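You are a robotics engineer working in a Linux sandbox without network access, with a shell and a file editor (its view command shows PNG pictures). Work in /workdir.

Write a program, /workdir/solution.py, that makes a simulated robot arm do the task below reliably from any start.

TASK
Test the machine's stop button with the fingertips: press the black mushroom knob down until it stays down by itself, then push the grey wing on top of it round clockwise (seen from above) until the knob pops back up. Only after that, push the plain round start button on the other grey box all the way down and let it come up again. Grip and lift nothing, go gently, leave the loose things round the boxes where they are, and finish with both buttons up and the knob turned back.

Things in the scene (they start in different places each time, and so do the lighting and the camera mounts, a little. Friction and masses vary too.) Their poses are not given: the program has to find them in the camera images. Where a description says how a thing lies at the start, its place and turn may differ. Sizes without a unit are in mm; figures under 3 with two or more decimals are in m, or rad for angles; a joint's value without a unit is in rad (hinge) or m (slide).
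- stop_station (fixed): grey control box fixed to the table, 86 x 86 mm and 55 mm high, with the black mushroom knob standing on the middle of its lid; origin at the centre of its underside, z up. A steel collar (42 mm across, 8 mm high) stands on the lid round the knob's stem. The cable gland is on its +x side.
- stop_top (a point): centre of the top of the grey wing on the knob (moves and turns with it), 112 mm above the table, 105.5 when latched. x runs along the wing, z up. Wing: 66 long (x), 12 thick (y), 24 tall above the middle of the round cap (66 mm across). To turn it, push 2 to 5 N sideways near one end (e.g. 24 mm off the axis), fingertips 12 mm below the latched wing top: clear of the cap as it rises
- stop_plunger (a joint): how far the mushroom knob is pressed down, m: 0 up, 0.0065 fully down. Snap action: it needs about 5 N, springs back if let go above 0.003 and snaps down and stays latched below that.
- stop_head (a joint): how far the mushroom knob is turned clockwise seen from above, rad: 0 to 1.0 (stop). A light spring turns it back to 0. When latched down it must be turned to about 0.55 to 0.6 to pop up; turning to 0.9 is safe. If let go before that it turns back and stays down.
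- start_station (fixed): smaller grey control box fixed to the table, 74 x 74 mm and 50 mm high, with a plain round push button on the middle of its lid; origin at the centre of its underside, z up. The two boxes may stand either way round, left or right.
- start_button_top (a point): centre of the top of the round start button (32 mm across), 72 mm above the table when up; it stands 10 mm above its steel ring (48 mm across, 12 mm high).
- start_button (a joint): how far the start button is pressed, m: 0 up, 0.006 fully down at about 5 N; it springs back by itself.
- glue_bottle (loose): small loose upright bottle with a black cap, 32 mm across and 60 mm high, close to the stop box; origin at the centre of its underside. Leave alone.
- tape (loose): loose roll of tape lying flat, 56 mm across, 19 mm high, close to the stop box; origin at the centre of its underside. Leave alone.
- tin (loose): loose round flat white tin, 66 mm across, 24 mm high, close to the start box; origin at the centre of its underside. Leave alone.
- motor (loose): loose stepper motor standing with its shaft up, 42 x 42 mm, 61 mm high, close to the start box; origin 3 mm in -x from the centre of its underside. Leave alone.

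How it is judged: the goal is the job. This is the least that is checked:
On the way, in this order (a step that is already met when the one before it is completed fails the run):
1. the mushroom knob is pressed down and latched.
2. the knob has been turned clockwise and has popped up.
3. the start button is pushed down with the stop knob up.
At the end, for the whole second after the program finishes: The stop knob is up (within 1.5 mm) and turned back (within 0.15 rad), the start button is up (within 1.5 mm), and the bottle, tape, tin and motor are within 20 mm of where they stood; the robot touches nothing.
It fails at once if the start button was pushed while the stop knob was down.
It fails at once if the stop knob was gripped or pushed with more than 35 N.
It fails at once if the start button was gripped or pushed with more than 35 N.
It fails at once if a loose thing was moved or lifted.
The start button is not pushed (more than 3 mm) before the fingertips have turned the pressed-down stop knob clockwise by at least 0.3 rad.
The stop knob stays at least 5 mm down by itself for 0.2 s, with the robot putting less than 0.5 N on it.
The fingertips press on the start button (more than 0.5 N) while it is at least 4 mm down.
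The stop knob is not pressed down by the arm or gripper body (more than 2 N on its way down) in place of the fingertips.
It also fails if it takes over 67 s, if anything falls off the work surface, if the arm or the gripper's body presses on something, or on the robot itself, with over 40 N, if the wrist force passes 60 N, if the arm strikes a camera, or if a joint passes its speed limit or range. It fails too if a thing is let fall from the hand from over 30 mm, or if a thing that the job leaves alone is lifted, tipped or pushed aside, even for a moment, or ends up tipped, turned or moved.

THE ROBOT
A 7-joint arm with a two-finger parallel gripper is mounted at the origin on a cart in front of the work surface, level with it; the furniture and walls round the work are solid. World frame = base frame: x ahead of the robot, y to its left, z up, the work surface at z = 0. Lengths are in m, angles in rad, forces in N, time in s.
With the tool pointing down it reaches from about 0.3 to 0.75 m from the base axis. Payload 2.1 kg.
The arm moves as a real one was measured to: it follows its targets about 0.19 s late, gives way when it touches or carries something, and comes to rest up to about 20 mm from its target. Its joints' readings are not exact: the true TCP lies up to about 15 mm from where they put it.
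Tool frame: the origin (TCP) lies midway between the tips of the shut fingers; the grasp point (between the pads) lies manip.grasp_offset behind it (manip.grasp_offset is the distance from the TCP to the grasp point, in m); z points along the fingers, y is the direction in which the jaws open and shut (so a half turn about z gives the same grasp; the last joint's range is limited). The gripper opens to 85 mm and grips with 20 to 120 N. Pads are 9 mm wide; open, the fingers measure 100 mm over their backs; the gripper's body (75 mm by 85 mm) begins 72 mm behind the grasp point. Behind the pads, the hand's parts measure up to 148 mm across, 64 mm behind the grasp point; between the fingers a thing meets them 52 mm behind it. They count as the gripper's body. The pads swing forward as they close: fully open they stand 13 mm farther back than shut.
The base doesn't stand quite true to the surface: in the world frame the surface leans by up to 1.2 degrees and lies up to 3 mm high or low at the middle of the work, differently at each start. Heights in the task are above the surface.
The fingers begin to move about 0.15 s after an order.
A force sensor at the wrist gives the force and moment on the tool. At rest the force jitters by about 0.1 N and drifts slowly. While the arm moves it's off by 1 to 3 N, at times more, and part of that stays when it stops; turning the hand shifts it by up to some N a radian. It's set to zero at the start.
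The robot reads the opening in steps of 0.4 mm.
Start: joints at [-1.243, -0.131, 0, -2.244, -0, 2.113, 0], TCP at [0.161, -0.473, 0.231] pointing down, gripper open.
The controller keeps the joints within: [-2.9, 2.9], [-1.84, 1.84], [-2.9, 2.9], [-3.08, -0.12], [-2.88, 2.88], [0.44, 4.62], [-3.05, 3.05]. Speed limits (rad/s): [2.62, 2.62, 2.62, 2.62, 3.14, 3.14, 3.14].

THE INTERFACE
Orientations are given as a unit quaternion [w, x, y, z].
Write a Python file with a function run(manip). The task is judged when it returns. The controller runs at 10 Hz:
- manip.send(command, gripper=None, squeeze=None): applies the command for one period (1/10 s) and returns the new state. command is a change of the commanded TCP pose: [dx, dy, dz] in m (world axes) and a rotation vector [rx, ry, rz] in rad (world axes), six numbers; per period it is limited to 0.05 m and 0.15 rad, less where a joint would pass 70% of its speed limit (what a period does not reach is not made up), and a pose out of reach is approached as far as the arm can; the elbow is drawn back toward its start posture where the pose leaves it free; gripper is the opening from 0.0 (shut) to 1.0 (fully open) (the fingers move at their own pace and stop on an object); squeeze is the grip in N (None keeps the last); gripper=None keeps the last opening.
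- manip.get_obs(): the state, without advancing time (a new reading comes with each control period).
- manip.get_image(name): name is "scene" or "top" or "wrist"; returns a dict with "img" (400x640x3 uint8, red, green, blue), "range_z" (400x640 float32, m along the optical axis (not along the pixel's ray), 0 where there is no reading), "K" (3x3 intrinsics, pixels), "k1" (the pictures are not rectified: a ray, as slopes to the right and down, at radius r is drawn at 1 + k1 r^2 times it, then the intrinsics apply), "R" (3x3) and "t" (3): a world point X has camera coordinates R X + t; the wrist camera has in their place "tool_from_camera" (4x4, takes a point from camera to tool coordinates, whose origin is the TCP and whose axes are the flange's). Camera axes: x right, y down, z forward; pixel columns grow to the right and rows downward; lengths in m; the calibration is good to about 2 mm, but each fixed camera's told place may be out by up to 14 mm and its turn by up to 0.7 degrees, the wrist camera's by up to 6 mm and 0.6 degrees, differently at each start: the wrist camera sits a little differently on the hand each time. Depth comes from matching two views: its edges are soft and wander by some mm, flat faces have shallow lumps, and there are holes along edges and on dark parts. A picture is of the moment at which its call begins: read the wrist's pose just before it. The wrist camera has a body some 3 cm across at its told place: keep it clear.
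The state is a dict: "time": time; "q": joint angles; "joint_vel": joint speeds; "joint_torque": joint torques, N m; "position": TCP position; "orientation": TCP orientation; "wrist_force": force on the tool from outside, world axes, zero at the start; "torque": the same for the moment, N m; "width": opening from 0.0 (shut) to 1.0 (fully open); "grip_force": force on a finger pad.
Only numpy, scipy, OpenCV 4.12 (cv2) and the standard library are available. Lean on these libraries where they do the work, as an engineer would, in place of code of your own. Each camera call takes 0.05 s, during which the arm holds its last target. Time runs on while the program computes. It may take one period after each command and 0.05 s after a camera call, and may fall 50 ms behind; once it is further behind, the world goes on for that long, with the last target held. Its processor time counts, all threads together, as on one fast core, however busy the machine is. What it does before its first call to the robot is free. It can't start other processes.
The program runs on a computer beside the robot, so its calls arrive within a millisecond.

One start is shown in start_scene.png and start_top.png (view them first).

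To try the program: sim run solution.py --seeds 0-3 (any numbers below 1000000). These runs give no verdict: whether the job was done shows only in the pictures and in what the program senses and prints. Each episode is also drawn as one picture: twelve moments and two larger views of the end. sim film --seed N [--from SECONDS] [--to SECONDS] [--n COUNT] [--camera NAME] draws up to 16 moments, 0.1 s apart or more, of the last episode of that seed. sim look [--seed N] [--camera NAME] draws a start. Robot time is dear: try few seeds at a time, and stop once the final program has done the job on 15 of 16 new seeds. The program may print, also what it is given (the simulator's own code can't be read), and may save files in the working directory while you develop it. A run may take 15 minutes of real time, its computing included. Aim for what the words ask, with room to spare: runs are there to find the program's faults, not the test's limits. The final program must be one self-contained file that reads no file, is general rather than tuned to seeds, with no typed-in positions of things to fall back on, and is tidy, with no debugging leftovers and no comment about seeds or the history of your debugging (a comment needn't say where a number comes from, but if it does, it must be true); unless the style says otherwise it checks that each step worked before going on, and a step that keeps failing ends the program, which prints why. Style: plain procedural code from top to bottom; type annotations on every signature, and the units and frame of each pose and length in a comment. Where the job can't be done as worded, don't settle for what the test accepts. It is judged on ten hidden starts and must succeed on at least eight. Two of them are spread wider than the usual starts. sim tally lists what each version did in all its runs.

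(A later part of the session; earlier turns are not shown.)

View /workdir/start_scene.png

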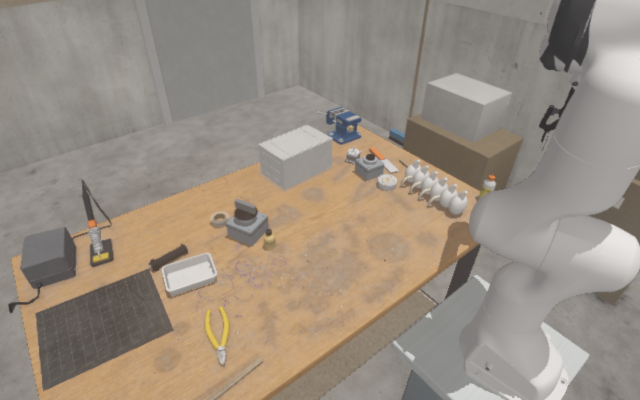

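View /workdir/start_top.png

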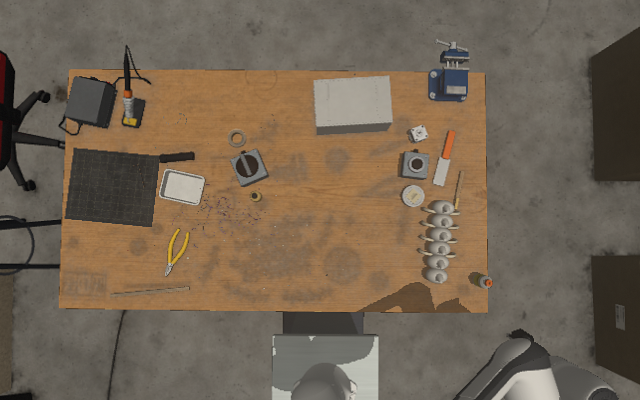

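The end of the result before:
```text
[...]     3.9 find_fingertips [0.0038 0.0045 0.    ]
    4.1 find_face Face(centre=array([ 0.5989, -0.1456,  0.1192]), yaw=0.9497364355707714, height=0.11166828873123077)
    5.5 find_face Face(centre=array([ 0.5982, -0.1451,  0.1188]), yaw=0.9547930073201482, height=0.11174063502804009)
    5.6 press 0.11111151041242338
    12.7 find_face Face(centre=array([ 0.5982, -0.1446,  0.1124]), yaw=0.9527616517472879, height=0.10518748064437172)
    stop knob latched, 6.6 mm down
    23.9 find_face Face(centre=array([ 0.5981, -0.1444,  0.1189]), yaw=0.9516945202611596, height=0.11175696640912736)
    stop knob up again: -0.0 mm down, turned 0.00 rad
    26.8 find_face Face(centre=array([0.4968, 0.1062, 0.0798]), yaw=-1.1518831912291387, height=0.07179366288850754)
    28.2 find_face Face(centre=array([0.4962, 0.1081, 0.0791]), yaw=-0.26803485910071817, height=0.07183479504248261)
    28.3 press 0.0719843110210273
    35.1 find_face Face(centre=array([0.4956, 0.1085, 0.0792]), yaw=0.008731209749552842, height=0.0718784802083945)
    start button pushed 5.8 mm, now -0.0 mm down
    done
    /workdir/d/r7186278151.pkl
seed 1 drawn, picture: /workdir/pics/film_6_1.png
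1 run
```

```bash
cd /workdir; cat > show.py <<'E'
import pickle,sys,numpy as np,glob
np.set_printoptions(suppress=True,linewidth=200)
n=sys.argv[1]; d=pickle.load(open(n,'rb'))
for l in d['log']:
    if any(k in l['tag'] for k in sys.argv[2:]):
        print(f"{l['time']:.1f}",l['tag'][:20].ljust(20),(l['position']*1000).round(1),((l['position']-l['goal'])*1000).round(1),((l['target']-l['goal'])*1000).round(0),l['wrist_force'].round(1),round(l['width'],3))
E
python3 show.py d/r7186278151.pkl press turn; sim film --seed 1 --from 15 --to 23 --n 12 --camera wrist
```

View /workdir/pics/film_6_1.png

```text
5.7 /press               [ 621.5 -133.5  174.6] [ 1.8 -0.6  1.4] [6. 1. 3.] [0.1 6.5 0.2] 0.0
5.8 /press               [ 621.6 -133.1  174.5] [3.4 0.7 4.1] [6. 1. 3.] [-0.   6.7  0.2] 0.0
5.9 /press               [ 621.5 -133.2  174.3] [5.8 1.9 8.3] [6. 1. 3.] [0.2 6.5 0.4] 0.0
6.0 /press               [ 620.5 -134.1  173.2] [ 7.9  2.8 12.6] [5. 1. 2.] [-0.2  6.5  0. ] 0.0
6.1 /press               [ 618.4 -135.7  169.7] [ 9.1  3.2 15.3] [5. 2. 2.] [0.8 6.  1.3] 0.0
6.2 /press               [ 615.6 -137.7  163.9] [ 9.8  3.1 15.6] [5. 2. 2.] [ 1.1  6.9 -0.1] 0.0
6.3 /press               [ 612.1 -139.6  156.8] [ 9.4  2.9 13.9] [4. 3. 2.] [0.6 7.1 1. ] 0.0
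6.4 /press               [ 608.4 -141.3  149.7] [ 8.1  2.6 11.2] [4. 3. 2.] [-0.   6.8 -0.5] 0.0
6.5 /press               [ 605.2 -142.5  143.7] [6.4 2.3 8. ] [4. 3. 3.] [ 0.3  6.3 -0.6] 0.0
6.6 /press               [ 602.7 -143.3  139.4] [4.5 1.8 4.7] [4. 3. 4.] [0.1 6.9 0.1] 0.0
6.7 /press/settle        [ 601.2 -143.9  137. ] [3.  1.2 2.3] [3. 3. 4.] [ 0.1  6.1 -0.2] 0.0
6.8 /press/settle        [ 600.7 -144.2  136.1] [2.5 0.9 1.4] [3. 3. 3.] [0.3 6.5 0.3] 0.0
6.9 /press/settle        [ 600.6 -144.4  135.9] [2.4 0.7 1.1] [2. 2. 3.] [0.4 6.8 0.1] 0.0
7.0 /press/settle        [ 600.5 -144.6  135.6] [2.2 0.5 0.8] [2. 2. 2.] [0.1 6.8 0.3] 0.0
7.1 /press/settle        [ 600.1 -144.9  135. ] [1.9 0.2 0.3] [1. 2. 2.] [ 0.5  6.4 -0. ] 0.0
7.2 /press               [ 599.7 -145.1  134.4] [ 1.5  0.  -0.3] [1. 2. 2.] [0.2 6.8 0.1] 0.0
7.3 /press               [ 599.4 -145.2  134. ] [ 1.2 -0.1 -0.8] [1. 2. 3.] [0.3 6.2 0. ] 0.0
7.4 /press               [ 599.3 -145.1  133.8] [ 1.1 -0.  -0.9] [0. 2. 3.] [0.1 6.3 0.3] 0.0
7.5 /press               [ 599.3 -145.1  133.8] [ 1.1  0.  -0.9] [0. 2. 3.] [0.3 6.3 0.4] 0.0
7.6 /press               [ 599.3 -145.   133.8] [1.1 0.1 0.2] [0. 2. 3.] [0.2 6.3 0.2] 0.0
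7.7 /press               [ 599.3 -145.   133.5] [1.1 0.1 1.2] [-0.  2.  3.] [0.  6.1 0.5] 0.0
7.8 /press               [ 599.  -145.   132.8] [0.8 0.1 1.7] [-0.  2.  3.] [0.4 5.8 0.7] 0.0
7.9 /press               [ 598.5 -145.   131.8] [0.3 0.  1.9] [-0.  2.  3.] [0.2 6.5 0.1] 0.0
8.0 /press               [ 598.1 -145.   130.8] [-0.1  0.1  2.1] [-0.  2.  3.] [0.6 6.5 0.4] 0.0
8.1 /press               [ 597.7 -145.   129.9] [-0.5  0.1  2.4] [-0.  2.  3.] [0.  6.9 0.3] 0.0
8.2 /press               [ 597.4 -144.9  129.2] [-0.8  0.2  2.8] [0. 2. 3.] [0.7 6.4 0.1] 0.0
8.3 /press               [ 597.1 -144.8  128.5] [-1.1  0.3  3.4] [0. 2. 3.] [0.2 6.4 0.2] 0.0
8.4 /press               [ 597.  -144.8  128. ] [-1.3  0.3  4. ] [1. 2. 3.] [0.2 6.3 0.2] 0.0
8.5 /press               [ 596.8 -144.7  127.4] [-1.4  0.4  4.6] [1. 2. 3.] [0.3 6.4 0.1] 0.0
8.6 /press               [ 596.6 -144.7  126.9] [-1.6  0.4  5.3] [2. 2. 3.] [0.2 6.4 0.1] 0.0
8.7 /press               [ 596.5 -144.7  126.3] [-1.8  0.4  6. ] [2. 2. 3.] [-0.   6.5  0.1] 0.0
8.8 /press               [ 596.5 -144.7  125.6] [-1.7  0.4  6.5] [2. 2. 3.] [0.5 6.4 0.3] 0.0
8.9 /press               [ 596.7 -144.8  124.6] [-1.5  0.3  6.7] [3. 2. 3.] [0.1 6.1 0.5] 0.0
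9.0 /press               [ 596.9 -144.8  123.4] [-1.3  0.3  6.6] [3. 2. 3.] [-0.1  6.5  0.2] 0.0
9.1 /press               [ 597.1 -144.8  122. ] [-1.1  0.3  6.4] [3. 1. 3.] [ 0.6  6.2 -0.1] 0.0
9.2 /press               [ 597.3 -144.8  120.6] [-0.9  0.2  6.2] [3. 1. 3.] [0.2 6.3 0.4] 0.0
9.3 /press               [ 597.5 -144.9  119.3] [-0.7  0.2  6.1] [3. 1. 3.] [0.4 6.5 0.4] 0.0
9.4 /press               [ 597.7 -145.   118.1] [-0.5  0.1  6.1] [4. 1. 3.] [0.1 6.2 0.2] 0.0
9.5 /press               [ 597.9 -145.1  117.8] [-0.3  0.   7.1] [4. 1. 3.] [-1.   6.9  3.1] -0.0
9.6 /press               [ 597.9 -145.1  117.8] [-0.3  0.   8.3] [4. 1. 3.] [-0.8  6.8  3.8] -0.0
9.7 /press               [ 597.9 -145.1  117.8] [-0.3  0.   9.5] [4. 1. 3.] [-1.1  6.6  3.7] -0.0
9.8 /press               [ 597.9 -145.1  117.8] [-0.3  0.  10.7] [4. 1. 3.] [-1.   6.7  3.7] -0.0
9.9 /press               [ 597.9 -145.1  117.8] [-0.3  0.  11.8] [4. 1. 3.] [-1.1  6.8  4.4] -0.0
10.0 /press               [ 597.9 -145.1  117.8] [-0.3  0.  13. ] [4. 1. 3.] [-1.4  6.8  5.1] -0.0
10.1 /press               [ 597.9 -145.1  117.6] [-0.3  0.  14.1] [4. 1. 3.] [-1.2  6.9  5.2] -0.0
10.2 /press               [ 597.9 -145.   117. ] [-0.3  0.  14.6] [4. 1. 3.] [-1.1  6.6  4.4] -0.0
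10.3 /press               [ 597.7 -145.   114.7] [-0.5  0.1 13.6] [4. 1. 3.] [0.6 6.1 1.4] -0.0
10.4 /press               [ 598.4 -145.1  110.7] [ 0.2  0.  10.8] [4. 1. 3.] [-2.2  6.  20.9] 0.0
10.5 /press               [ 599.  -145.4  111.1] [ 0.8 -0.3 11.2] [4. 1. 3.] [-0.9  6.8  5.2] -0.0
10.6 /press               [ 599.  -145.4  111.1] [ 0.8 -0.3 11.2] [3. 2. 3.] [-0.9  6.6  5.2] -0.0
10.7 /press               [ 599.  -145.4  111.1] [ 0.8 -0.3 11.2] [3. 2. 3.] [-0.9  6.7  5.6] -0.0
10.8 /press               [ 599.  -145.4  111.1] [ 0.8 -0.3  6.2] [3. 2. 3.] [-1.   6.7  5.5] -0.0
10.9 /press               [ 599.  -145.4  111.1] [ 0.8 -0.3  1.2] [3. 2. 3.] [-0.9  6.7  5.5] -0.0
11.0 /press               [ 599.1 -145.3  111.3] [ 0.9 -0.2 -3.7] [3. 2. 3.] [-0.8  6.8  3.1] -0.0
11.1 /press               [ 599.1 -145.3  111.4] [ 0.9 -0.2 -8.5] [3. 2. 3.] [-0.1  6.5  0.7] -0.0
11.2 /press               [ 599.4 -145.2  112. ] [ 1.2 -0.1 -9.3] [2. 2. 0.] [ 0.4  6.3 -0.4] 0.0
11.3 /press               [ 599.9 -145.2  113.3] [  1.7  -0.1 -11.7] [2. 2. 2.] [0.5 6.5 0.2] 0.0
11.4 /press               [ 600.5 -145.4  115.2] [  2.3  -0.3 -14.4] [1. 2. 5.] [ 0.6  6.7 -0.2] 0.0
11.5 /press               [ 601.7 -145.7  118.9] [  3.5  -0.7 -14.4] [1. 2. 6.] [ 0.6  6.1 -0.6] 0.0
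11.6 /press               [ 603.  -146.2  124.3] [  4.8  -1.1 -10.4] [-1.  2.  7.] [0.1 6.  0.1] 0.0
12.8 /turn_wing           [ 617.7 -132.6  173. ] [-1.3 -0.8  0.1] [-1.  3.  6.] [-0.1  6.6  0.2] 0.0
12.9 /turn_wing           [ 617.9 -132.1  173.1] [ 0.2 -1.1  2.4] [-1.  3.  6.] [0.3 6.5 0.2] 0.0
13.0 /turn_wing           [ 618.  -131.7  173.1] [ 2.4 -1.8  6.1] [-1.  3.  6.] [0.  6.1 0.4] 0.0
13.1 /turn_wing           [ 618.  -131.2  173. ] [ 5.3 -2.8 10.9] [-0.  3.  6.] [0.1 6.8 0.7] 0.0
13.2 /turn_wing           [ 617.  -130.4  171.5] [ 7.5 -3.8 15. ] [-1.  3.  5.] [0.7 6.5 1.4] 0.0
13.3 /turn_wing           [ 613.2 -128.8  167.4] [ 7.3 -4.1 16.9] [-1.  3.  4.] [1.4 7.3 0.4] 0.0
13.4 /turn_wing           [ 607.9 -126.7  161.1] [ 5.4 -3.9 16.8] [-0.  3.  3.] [ 0.1  5.8 -0.3] 0.0
13.5 /turn_wing           [ 603.8 -124.8  154. ] [ 4.6 -3.7 15.2] [1. 2. 3.] [0.1 6.5 0.2] 0.0
13.6 /turn_wing           [ 600.6 -122.9  147.1] [ 4.2 -3.4 13.2] [2. 2. 3.] [ 0.3  5.6 -0.1] 0.0
13.7 /turn_wing           [ 598.1 -121.4  141.3] [ 3.8 -2.9 11.1] [3. 2. 4.] [-0.2  6.4 -0.6] 0.0
13.8 /turn_wing           [ 596.1 -120.1  136.9] [ 3.2 -2.4  9. ] [3. 2. 4.] [ 0.7  5.8 -0.5] 0.0
13.9 /turn_wing           [ 594.6 -119.1  133.7] [ 2.2 -1.7  6.5] [3. 2. 3.] [ 0.4  6.4 -0.2] 0.0
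14.0 /turn_wing/settle    [ 593.6 -118.4  131.5] [ 1.1 -1.   4.4] [3. 2. 3.] [ 0.3  6.2 -0.1] 0.0
14.1 /turn_wing/settle    [ 593.  -118.1  130.3] [ 0.6 -0.6  3.2] [3. 2. 2.] [0.3 6.4 0.2] 0.0
14.2 /turn_wing/settle    [ 592.7 -117.9  129.6] [ 0.3 -0.4  2.5] [3. 2. 1.] [0.2 6.4 0.5] 0.0
14.3 /turn_wing/settle    [ 592.5 -117.7  129. ] [ 0.  -0.3  1.9] [3. 2. 1.] [0.3 6.5 0.2] 0.0
14.4 /turn_wing           [ 592.3 -117.6  128.5] [-0.2 -0.1  1.9] [3. 2. 0.] [0.  6.6 0.2] 0.0
14.5 /turn_wing           [ 592.1 -117.5  128.1] [-0.3 -0.   2.9] [3. 2. 0.] [ 0.1  6.8 -0.1] 0.0
14.6 /turn_wing           [ 592.  -117.4  127.6] [-0.5  0.   4.6] [3. 2. 0.] [0.3 6.7 0.3] 0.0
14.7 /turn_wing           [ 591.9 -117.4  126.6] [-0.6  0.   6.5] [3. 2. 0.] [0.2 6.7 0.3] 0.0
14.8 /turn_wing           [ 591.9 -117.4  124.7] [-0.6  0.   8. ] [ 3.  2. -0.] [0.3 6.4 0. ] 0.0
14.9 /turn_wing           [ 591.9 -117.4  121.8] [-0.5  0.1  8.7] [ 3.  2. -0.] [0.3 6.4 0.7] 0.0
15.0 /turn_wing           [ 592.  -117.3  118.1] [-0.4  0.1  8.6] [ 3.  2. -0.] [0.2 5.8 0.8] 0.0
15.1 /turn_wing           [ 592.1 -117.3  114.2] [-0.3  0.1  8. ] [4. 2. 0.] [0.1 5.8 0.3] 0.0
15.2 /turn_wing           [ 592.2 -117.3  110.3] [-0.2  0.1  7.1] [4. 2. 1.] [-0.1  6.  -0.5] 0.0
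15.3 /turn_wing           [ 592.3 -117.4  107. ] [-0.1  0.1  6. ] [4. 2. 1.] [-0.1  6.8 -0.6] 0.0
15.4 /turn_wing           [ 592.4 -117.4  104.3] [-0.   0.   4.7] [4. 2. 1.] [0.6 6.3 0.4] 0.0
15.5 /turn_wing           [ 592.5 -117.4  102.4] [0.  0.  3.3] [4. 2. 1.] [0.5 6.7 0.1] 0.0
15.6 /turn_wing/settle    [ 592.5 -117.4  101.3] [0.1 0.  2.2] [3. 2. 1.] [ 0.1  6.4 -0.2] 0.0
15.7 /turn_wing/settle    [ 592.6 -117.4  100.7] [0.1 0.  1.6] [3. 2. 0.] [-0.1  6.4 -0.1] 0.0
15.8 /turn_wing           [ 592.6 -117.4  100.6] [0.1 0.  1.4] [ 3.  2. -0.] [ 0.2  6.5 -0. ] 0.0
15.9 /turn_wing           [ 592.6 -117.4  100.4] [0.1 0.  1.3] [ 3.  2. -1.] [ 0.1  6.5 -0. ] 0.0
16.0 /turn_wing           [ 592.5 -117.4  100.1] [0.1 0.  1. ] [ 3.  2. -1.] [0.1 6.2 0.1] 0.0
16.1 /turn_wing           [ 592.4 -117.4   99.8] [-0.   0.   0.7] [ 3.  2. -1.] [-0.2  6.   0. ] 0.0
16.2 /turn_wing           [ 592.4 -117.4   99.5] [-1.1 -0.2  0.4] [ 3.  2. -1.] [-0.1  6.3 -0. ] 0.0
16.3 /turn_wing           [ 592.5 -117.3   99.3] [-2.2 -0.3  0.2] [ 3.  2. -1.] [0.1 6.5 0.2] 0.0
16.4 /turn_wing           [ 592.6 -117.    99.2] [-3.2 -0.1  0. ] [ 3.  2. -1.] [0.  6.3 0.1] 0.0
16.5 /turn_wing           [ 592.7 -116.7   99. ] [-4.2  0.2 -0.1] [ 4.  2. -1.] [-0.2  6.2 -0. ] 0.0
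16.6 /turn_wing           [ 592.8 -116.4   98.8] [-5.1  0.5 -0.3] [ 4.  2. -1.] [0.1 6.3 0.1] 0.0
16.7 /turn_wing           [ 592.9 -116.1   98.6] [-6.1  0.7 -0.6] [ 5.  2. -1.] [-0.   6.4  0.1] 0.0
16.8 /turn_wing           [ 593.1 -116.    98.4] [-7.1  0.9 -0.8] [ 6.  1. -0.] [-0.2  6.6  0.1] 0.0
16.9 /turn_wing           [ 594.3 -116.    98.5] [-7.   0.9 -0.6] [ 8.  1. -0.] [0.2 6.3 0. ] 0.0
17.0 /turn_wing           [ 596.5 -116.3   98.8] [-5.9  0.8 -0.3] [ 9.  1. -0.] [0.1 6.3 0.3] 0.0
17.1 /turn_wing           [ 599.2 -116.7   99. ] [-4.3  0.6 -0.1] [ 9.  1. -0.] [-0.7  6.5  0. ] -0.0
17.2 /turn_wing           [ 601.1 -117.2   98.7] [-3.5  0.4 -0.4] [ 9.  1. -0.] [-0.9  7.   0.1] -0.0
17.3 /turn_wing           [ 602.5 -117.5   98.4] [-3.2  0.3 -0.8] [ 8.  1. -0.] [-1.1  6.5  0.6] -0.0
17.4 /turn_wing           [ 603.2 -117.6   98.2] [-3.5  0.6 -0.9] [8. 1. 0.] [-2.1  6.6  0.9] -0.0
17.5 /turn_wing           [ 603.5 -117.7   98.1] [-4.3  0.8 -1. ] [9. 1. 1.] [-2.4  6.8  0.9] -0.0
17.6 /turn_wing           [ 603.9 -118.    98.2] [-4.9  0.9 -0.9] [9. 1. 1.] [-3.6  6.9  1.4] -0.0
17.7 /turn_wing           [ 604.5 -118.3   98.2] [-5.4  1.  -0.9] [10.  1.  1.] [-3.9  7.4  1.6] -0.0
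17.8 /turn_wing           [ 605.4 -118.7   98.5] [-5.5  1.1 -0.6] [11.  1.  1.] [-4.1  7.3  1.5] -0.0
17.9 /turn_wing           [ 606.9 -118.9   98.5] [-4.9  1.5 -0.6] [12.  1.  1.] [-3.6  7.6  1.1] -0.0
18.0 /turn_wing           [ 609.  -118.9   98.4] [-3.8  2.  -0.7] [12.  1.  1.] [-3.6  7.5  0.9] -0.0
18.1 /turn_wing           [ 611.3 -119.1   98.2] [-2.4  2.5 -0.9] [12.  1.  1.] [-3.4  7.9  1.6] -0.0
18.2 /turn_wing           [ 612.1 -119.1   98.2] [-2.5  3.1 -1. ] [11.  0.  2.] [-3.8  7.9  1.6] -0.0
18.3 /turn_wing           [ 612.8 -119.4   98.3] [-2.7  3.4 -0.8] [11. -0.  2.] [-3.8  7.9  1.5] -0.0
18.4 /turn_wing           [ 613.5 -120.    98.7] [-2.9  3.6 -0.4] [12. -1.  2.] [-3.5  7.7  1.6] -0.0
18.5 /turn_wing           [ 614.7 -120.6   99.1] [-2.5  3.6 -0. ] [12. -1.  2.] [-3.8  8.2  1.5] -0.0
18.6 /turn_wing           [ 616.6 -121.4   99.4] [-1.4  3.6  0.3] [12. -1.  2.] [-2.6  8.4  1.3] -0.0
18.7 /turn_wing           [ 618.9 -122.5   99.7] [0.2 3.4 0.6] [11. -2.  2.] [-1.7  7.3  1.7] -0.0
18.8 /turn_wing           [ 621.3 -123.4  100. ] [1.8 3.3 0.9] [10. -2.  1.] [-1.6  8.1  1. ] -0.0
18.9 /turn_wing           [ 622.3 -124.3   99.6] [2.5 2.9 0.5] [ 9. -2.  1.] [-1.4  7.9  1.5] -0.0
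19.0 /turn_wing           [ 622.6 -124.9   99.4] [2.8 2.2 0.3] [ 8. -2.  1.] [-1.4  8.1  1.8] -0.0
19.1 /turn_wing           [ 622.6 -125.1   99.5] [2.8 2.  0.3] [ 7. -3.  1.] [-1.2  8.2  1.6] -0.0
19.2 /turn_wing           [ 622.6 -125.2   99.5] [2.8 2.  0.3] [ 7. -3.  1.] [-1.   8.3  1.6] -0.0
19.3 /turn_wing           [ 622.5 -125.3   99.5] [2.7 1.8 0.3] [ 6. -4.  1.] [-0.6  8.2  1.7] -0.0
19.4 /turn_wing           [ 622.5 -125.5   99.5] [2.7 1.7 0.3] [ 6. -4.  1.] [-0.4  8.4  1.8] -0.0
19.5 /turn_wing           [ 622.5 -125.6   99.5] [2.7 1.6 0.3] [ 5. -4.  1.] [-0.2  8.6  1.8] -0.0
19.6 /turn_wing           [ 622.5 -125.6   99.5] [2.7 1.5 0.3] [ 5. -5.  1.] [-0.2  8.5  1.9] -0.0
19.7 /turn_wing           [ 622.5 -125.7   99.5] [2.6 1.4 0.3] [ 4. -5.  1.] [-0.2  8.5  2. ] -0.0
19.8 /turn_wing           [ 622.4 -125.8   99.5] [3.7 0.  0.3] [ 3. -5.  1.] [0.2 8.4 2. ] -0.0
19.9 /turn_wing           [ 622.4 -125.8   99.4] [ 4.9 -1.2  0.3] [ 3. -6.  1.] [0.1 8.5 1.8] -0.0
20.0 /turn_wing           [ 622.4 -125.8   99.5] [ 6.1 -2.3  0.3] [ 2. -6.  0.] [0.1 8.7 1.9] -0.0
20.1 /turn_wing           [ 622.4 -125.8   99.5] [ 7.4 -3.3  0.3] [ 1. -6.  0.] [0.1 8.7 1.9] -0.0
20.2 /turn_wing           [ 622.4 -125.8   99.4] [ 8.7 -4.3  0.3] [-0. -5.  0.] [0.3 8.8 2.3] -0.0
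20.3 /turn_wing           [ 622.2 -125.8   99.3] [ 9.9 -5.1  0.1] [-2. -4.  0.] [0.9 8.5 3. ] -0.0
20.4 /turn_wing           [ 621.6 -125.3   99. ] [10.8 -5.5 -0.1] [-4. -3.  0.] [1.9 8.8 2.3] -0.0
20.5 /turn_wing           [ 619.6 -123.6   98.1] [10.3 -4.5 -1. ] [-5. -2.  0.] [2.6 9.1 1.8] -0.0
20.6 /turn_wing           [ 615.8 -121.4   96.6] [ 8.1 -2.9 -2.5] [-7. -2.  1.] [1.1 7.9 0.9] -0.0
20.7 /turn_wing           [ 612.  -119.5   95.9] [ 5.8 -1.5 -3.2] [-7. -2.  2.] [2.  9.  1.7] -0.0
20.8 /turn_wing           [ 608.4 -118.5   96.3] [ 3.8 -1.  -2.8] [-6. -3.  3.] [0.1 7.1 0.2] -0.0
20.9 /turn_wing           [ 604.8 -118.4   96.3] [ 1.9 -1.2 -2.8] [-5. -3.  4.] [-0.4  6.6 -0.3] -0.0
21.0 /turn_wing           [ 602.3 -118.4   96.5] [ 1.1 -1.5 -2.6] [-4. -3.  4.] [0.5 7.7 0.2] -0.0
21.1 /turn_wing           [ 600.9 -118.4   96.8] [ 1.3 -1.5 -2.3] [-3. -2.  5.] [ 0.4  7.2 -0.2] -0.0
21.2 /turn_wing           [ 599.9 -118.2   97.1] [ 2.  -1.4 -2. ] [-2. -2.  5.] [ 0.2  7.  -0.5] -0.0
21.3 /turn_wing           [ 599.  -118.1   97.4] [ 2.7 -1.2 -1.7] [-2. -2.  5.] [ 0.3  6.9 -0.4] -0.0
21.4 /turn_wing           [ 597.9 -117.9   97.7] [ 3.3 -0.9 -1.4] [-2. -2.  6.] [ 0.3  6.5 -0. ] -0.0
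21.5 /turn_wing           [ 596.6 -117.9   98.1] [ 3.6 -0.6 -1. ] [-2. -1.  6.] [ 0.   6.7 -0.4] -0.0
21.6 /turn_wing           [ 595.3 -118.2   98.6] [ 2.3 -0.9 -2.2] [-2. -1.  6.] [0.  6.1 0.2] 0.0
21.7 /turn_wing           [ 594.1 -118.5   99.5] [ 1.2 -1.2 -6.1] [-2. -1.  6.] [0.  6.4 0.4] 0.0
21.8 /turn_wing           [ 594.3 -118.7  101.6] [  1.3  -1.3 -10.9] [-3. -0.  5.] [0.2 6.7 0.4] 0.0
21.9 /turn_wing           [ 595.7 -119.   105.5] [  2.7  -1.6 -14.7] [-3. -0.  5.] [-0.8  5.8 -0.1] 0.0
22.0 /turn_wing           [ 597.6 -119.4  111. ] [  4.7  -2.  -16.1] [-4.  0.  4.] [ 0.   6.8 -0.9] -0.0
22.1 /turn_wing           [ 598.5 -119.6  117. ] [  5.5  -2.2 -14.9] [-6.  1.  3.] [ 0.6  7.2 -0.3] -0.0
22.2 /turn_wing           [ 598.5 -119.5  123.1] [  5.5  -2.2 -10.5] [-8.  2.  4.] [0.8 6.5 0.1] 0.0
28.4 /press               [520.  114.3 138.4] [-0.3  1.6  4.6] [3. 0. 0.] [1.5 5.4 0.1] 0.0
28.5 /press               [520.3 114.1 137.9] [1.8 1.8 6.9] [ 4.  0. -1.] [1.4 5.4 0.3] 0.0
28.6 /press               [520.3 113.8 136.2] [4.4 2.  9.6] [ 4. -0. -1.] [1.5 4.9 0.6] 0.0
28.7 /press               [519.2 113.3 132.6] [ 6.8  2.2 11.5] [ 4. -0. -1.] [1.5 5.3 0.7] 0.0
28.8 /press               [516.9 112.6 127.4] [ 8.3  2.2 12.5] [ 4. -0. -0.] [1.4 5.6 1. ] 0.0
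28.9 /press               [513.7 111.8 121.4] [ 8.9  2.1 12.6] [ 4. -0.  1.] [1.7 5.5 1. ] 0.0
29.0 /press               [510.  111.1 115.4] [ 8.7  2.  12.1] [ 4. -0.  2.] [1.1 4.9 0.3] 0.0
29.1 /press               [506.3 110.4 109.9] [ 7.7  1.8 11.1] [ 4. -0.  2.] [ 1.7  5.4 -0.6] 0.0
29.2 /press               [502.9 109.7 105.4] [6.1 1.5 9.3] [ 4. -0.  2.] [ 1.   5.8 -0.3] 0.0
29.3 /press               [500.3 109.1 101.8] [4.1 1.1 6.7] [ 4. -0.  2.] [ 0.8  5.8 -0.5] 0.0
29.4 /press/settle        [498.4 108.7  99.4] [2.2 0.6 4.3] [ 4. -1.  1.] [1.3 5.5 0. ] 0.0
29.5 /press/settle        [497.4 108.4  98.1] [1.2 0.3 3. ] [ 3. -1.  0.] [1.2 5.5 0.2] 0.0
29.6 /press/settle        [497.1 108.2  97.5] [0.9 0.2 2.4] [ 3. -1. -0.] [1.6 5.6 0.1] 0.0
29.7 /press/settle        [496.9 108.1  97.1] [0.7 0.1 2. ] [ 3. -1. -1.] [1.5 5.6 0.2] 0.0
29.8 /press/settle        [496.6 108.1  96.7] [0.4 0.  1.6] [ 3. -1. -1.] [1.1 5.5 0.2] 0.0
29.9 /press               [496.4 108.   96.3] [ 0.1 -0.   1.2] [ 3. -1. -1.] [1.4 5.6 0.4] 0.0
30.0 /press               [496.2 108.   96.1] [-0. -0.  1.] [ 3. -1. -2.] [1.3 5.6 0.1] 0.0
30.1 /press               [496.2 108.   96. ] [-0.  -0.   0.9] [ 3. -1. -2.] [1.2 5.5 0.3] 0.0
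30.2 /press               [496.2 108.   95.9] [ 0.  -0.   0.8] [ 3. -1. -1.] [1.  5.5 0.1] 0.0
30.3 /press               [496.2 108.   95.9] [ 0.  -0.1  2. ] [ 3. -1. -1.] [1.1 5.5 0.2] 0.0
30.4 /press               [496.3 108.   95.7] [ 0.1 -0.1  3.1] [ 3. -0. -1.] [1.3 5.6 0.2] 0.0
30.5 /press               [496.3 108.   95.2] [ 0.1 -0.1  3.7] [ 3. -0. -1.] [1.4 5.5 0.1] 0.0
30.6 /press               [496.3 108.   94.1] [ 0.1 -0.   3.8] [ 3. -0. -1.] [1.4 5.7 0.3] 0.0
30.7 /press               [496.2 108.   92.7] [ 0.  -0.   3.7] [ 3. -0. -1.] [1.1 5.7 0.2] 0.0
30.8 /press               [496.2 108.   91.3] [-0.  -0.   3.5] [ 3. -0. -1.] [ 0.7  5.6 -0.1] 0.0
30.9 /press               [496.2 108.   90. ] [-0.  -0.   3.4] [ 3. -0. -1.] [0.9 5.4 0.3] 0.0
31.0 /press               [496.2 108.1  88.8] [-0.  -0.   3.3] [ 3. -0. -1.] [ 1.4  5.4 -0.2] 0.0
31.1 /press               [496.3 108.1  87.6] [ 0.  -0.   3.3] [ 3. -0. -1.] [1.  5.5 0.1] 0.0
31.2 /press               [496.3 108.1  86.4] [ 0.1 -0.   3.3] [ 3. -0. -1.] [ 0.9  5.4 -0.1] 0.0
31.3 /press               [496.3 108.1  85.2] [ 0.1 -0.   3.4] [ 3. -0. -1.] [1.1 5.7 0.4] 0.0
31.4 /press               [496.3 108.1  84. ] [ 0.1 -0.   3.4] [ 3. -0. -1.] [1.  5.4 0.7] 0.0
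31.5 /press               [496.3 108.1  82.8] [ 0.  -0.   3.3] [ 3. -0. -1.] [1.  5.5 0.5] 0.0
31.6 /press               [496.2 108.1  81.6] [ 0.  -0.   3.3] [ 3. -0. -1.] [1.2 5.5 0.6] 0.0
31.7 /press               [496.2 108.1  80.4] [ 0.  -0.   3.3] [ 3. -0. -1.] [ 1.3  5.2 -0. ] 0.0
31.8 /press               [496.2 108.1  79.2] [ 0.  -0.   3.3] [ 3. -0. -1.] [1.1 5.5 0.4] 0.0
31.9 /press               [496.3 108.1  78. ] [ 0.1 -0.   3.4] [ 3. -0. -1.] [0.3 5.2 1.6] -0.0
32.0 /press               [496.3 108.1  77.6] [ 0.  -0.   4.1] [ 3. -0. -1.] [0.4 5.6 1.8] -0.0
32.1 /press               [496.2 108.1  77.4] [ 0.  -0.   5.2] [ 3. -0. -1.] [0.5 5.4 2. ] -0.0
32.2 /press               [496.2 108.1  77. ] [0. 0. 6.] [ 3. -0. -1.] [0.3 5.4 2.1] -0.0
32.3 /press               [496.2 108.1  76.4] [0.  0.  6.5] [ 3. -0. -1.] [-0.1  5.4  2.6] -0.0
32.4 /press               [496.2 108.1  75.6] [0.  0.  6.9] [ 3. -0. -1.] [-0.1  5.5  3.3] -0.0
32.5 /press               [496.2 108.1  74.9] [0.  0.  7.4] [ 3. -0. -1.] [-0.1  5.6  3.6] -0.0
32.6 /press               [496.2 108.1  74.2] [0. 0. 8.] [ 3. -0. -1.] [-0.1  5.3  3.9] -0.0
32.7 /press               [496.2 108.1  73.6] [-0.   0.1  8.5] [ 3. -0. -1.] [-0.2  5.2  4.3] -0.0
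32.8 /press               [496.2 108.1  73. ] [-0.   0.1  9.1] [ 3. -0. -1.] [-0.7  5.4  5. ] -0.0
32.9 /press               [496.2 108.1  72.3] [-0.   0.1  9.6] [ 3. -1. -1.] [-0.5  5.4  5.3] -0.0
33.0 /press               [496.2 108.1  72. ] [ 0.   0.1 10.5] [ 3. -1. -1.] [-1.8  5.1  8.4] -0.0
33.1 /press               [496.2 108.1  72. ] [ 0.   0.1 10.5] [ 3. -1. -1.] [-1.7  4.9  8.4] -0.0
33.2 /press               [496.2 108.2  72. ] [-0.   0.1 10.5] [ 3. -1. -1.] [-1.8  5.   8.4] -0.0
33.3 /press               [496.2 108.2  72. ] [-0.   0.1 10.5] [ 3. -1. -1.] [-1.7  5.   8.4] -0.0
33.4 /press               [496.2 108.1  72. ] [0.  0.1 5.5] [ 3. -1. -1.] [-1.9  5.1  8.5] -0.0
33.5 /press               [496.2 108.2  72. ] [0.  0.1 0.5] [ 3. -1. -1.] [-1.8  5.   8.3] -0.0
33.6 /press               [496.3 108.2  72.1] [ 0.1  0.1 -4.4] [ 3. -1. -1.] [-1.7  5.2  5.6] -0.0
33.7 /press               [496.4 108.2  72.4] [ 0.2  0.1 -5.8] [ 3. -1. -6.] [-3.   5.   5.3] -0.0
33.8 /press               [496.4 108.2  72.5] [  0.2   0.1 -10.4] [ 3. -1. -5.] [-2.7  4.9  4.7] -0.0
33.9 /press               [496.6 108.2  72.9] [  0.4   0.2 -15.7] [ 3. -1. -3.] [-2.8  5.   4.5] -0.0
34.0 /press               [497.7 108.4  75.2] [  1.5   0.3 -18.1] [ 2. -1. -1.] [-1.7  4.4  2.5] -0.0
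34.1 /press               [499.5 108.7  79.7] [  3.3   0.6 -15.4] [ 2. -1.  1.] [1.  5.2 0.3] -0.0
picture: /workdir/pics/part_0_1.png
```

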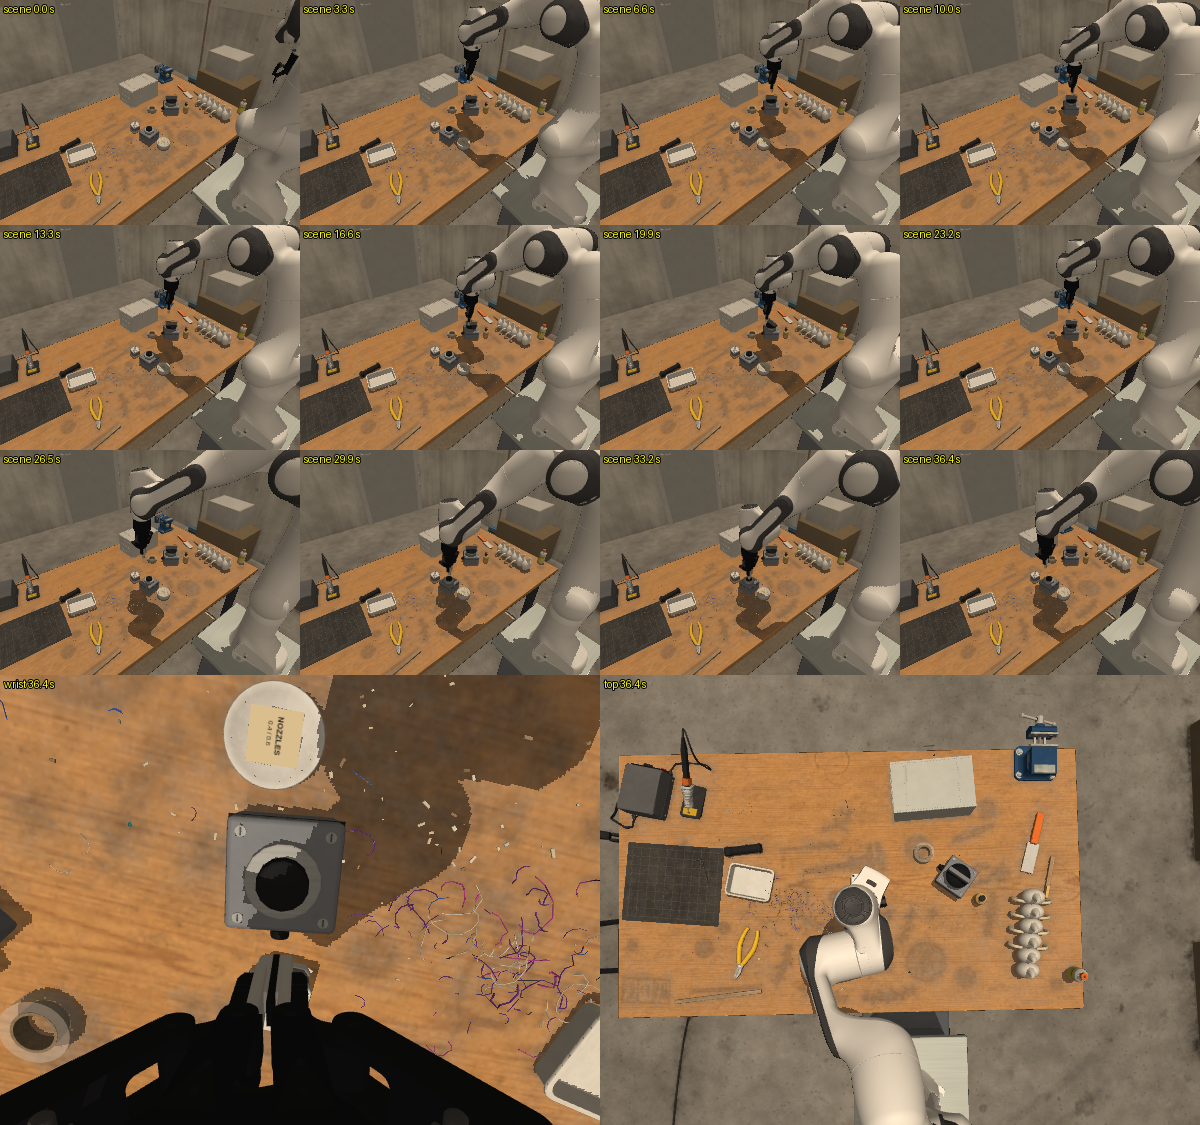

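View /workdir/pics/part_0_1.png

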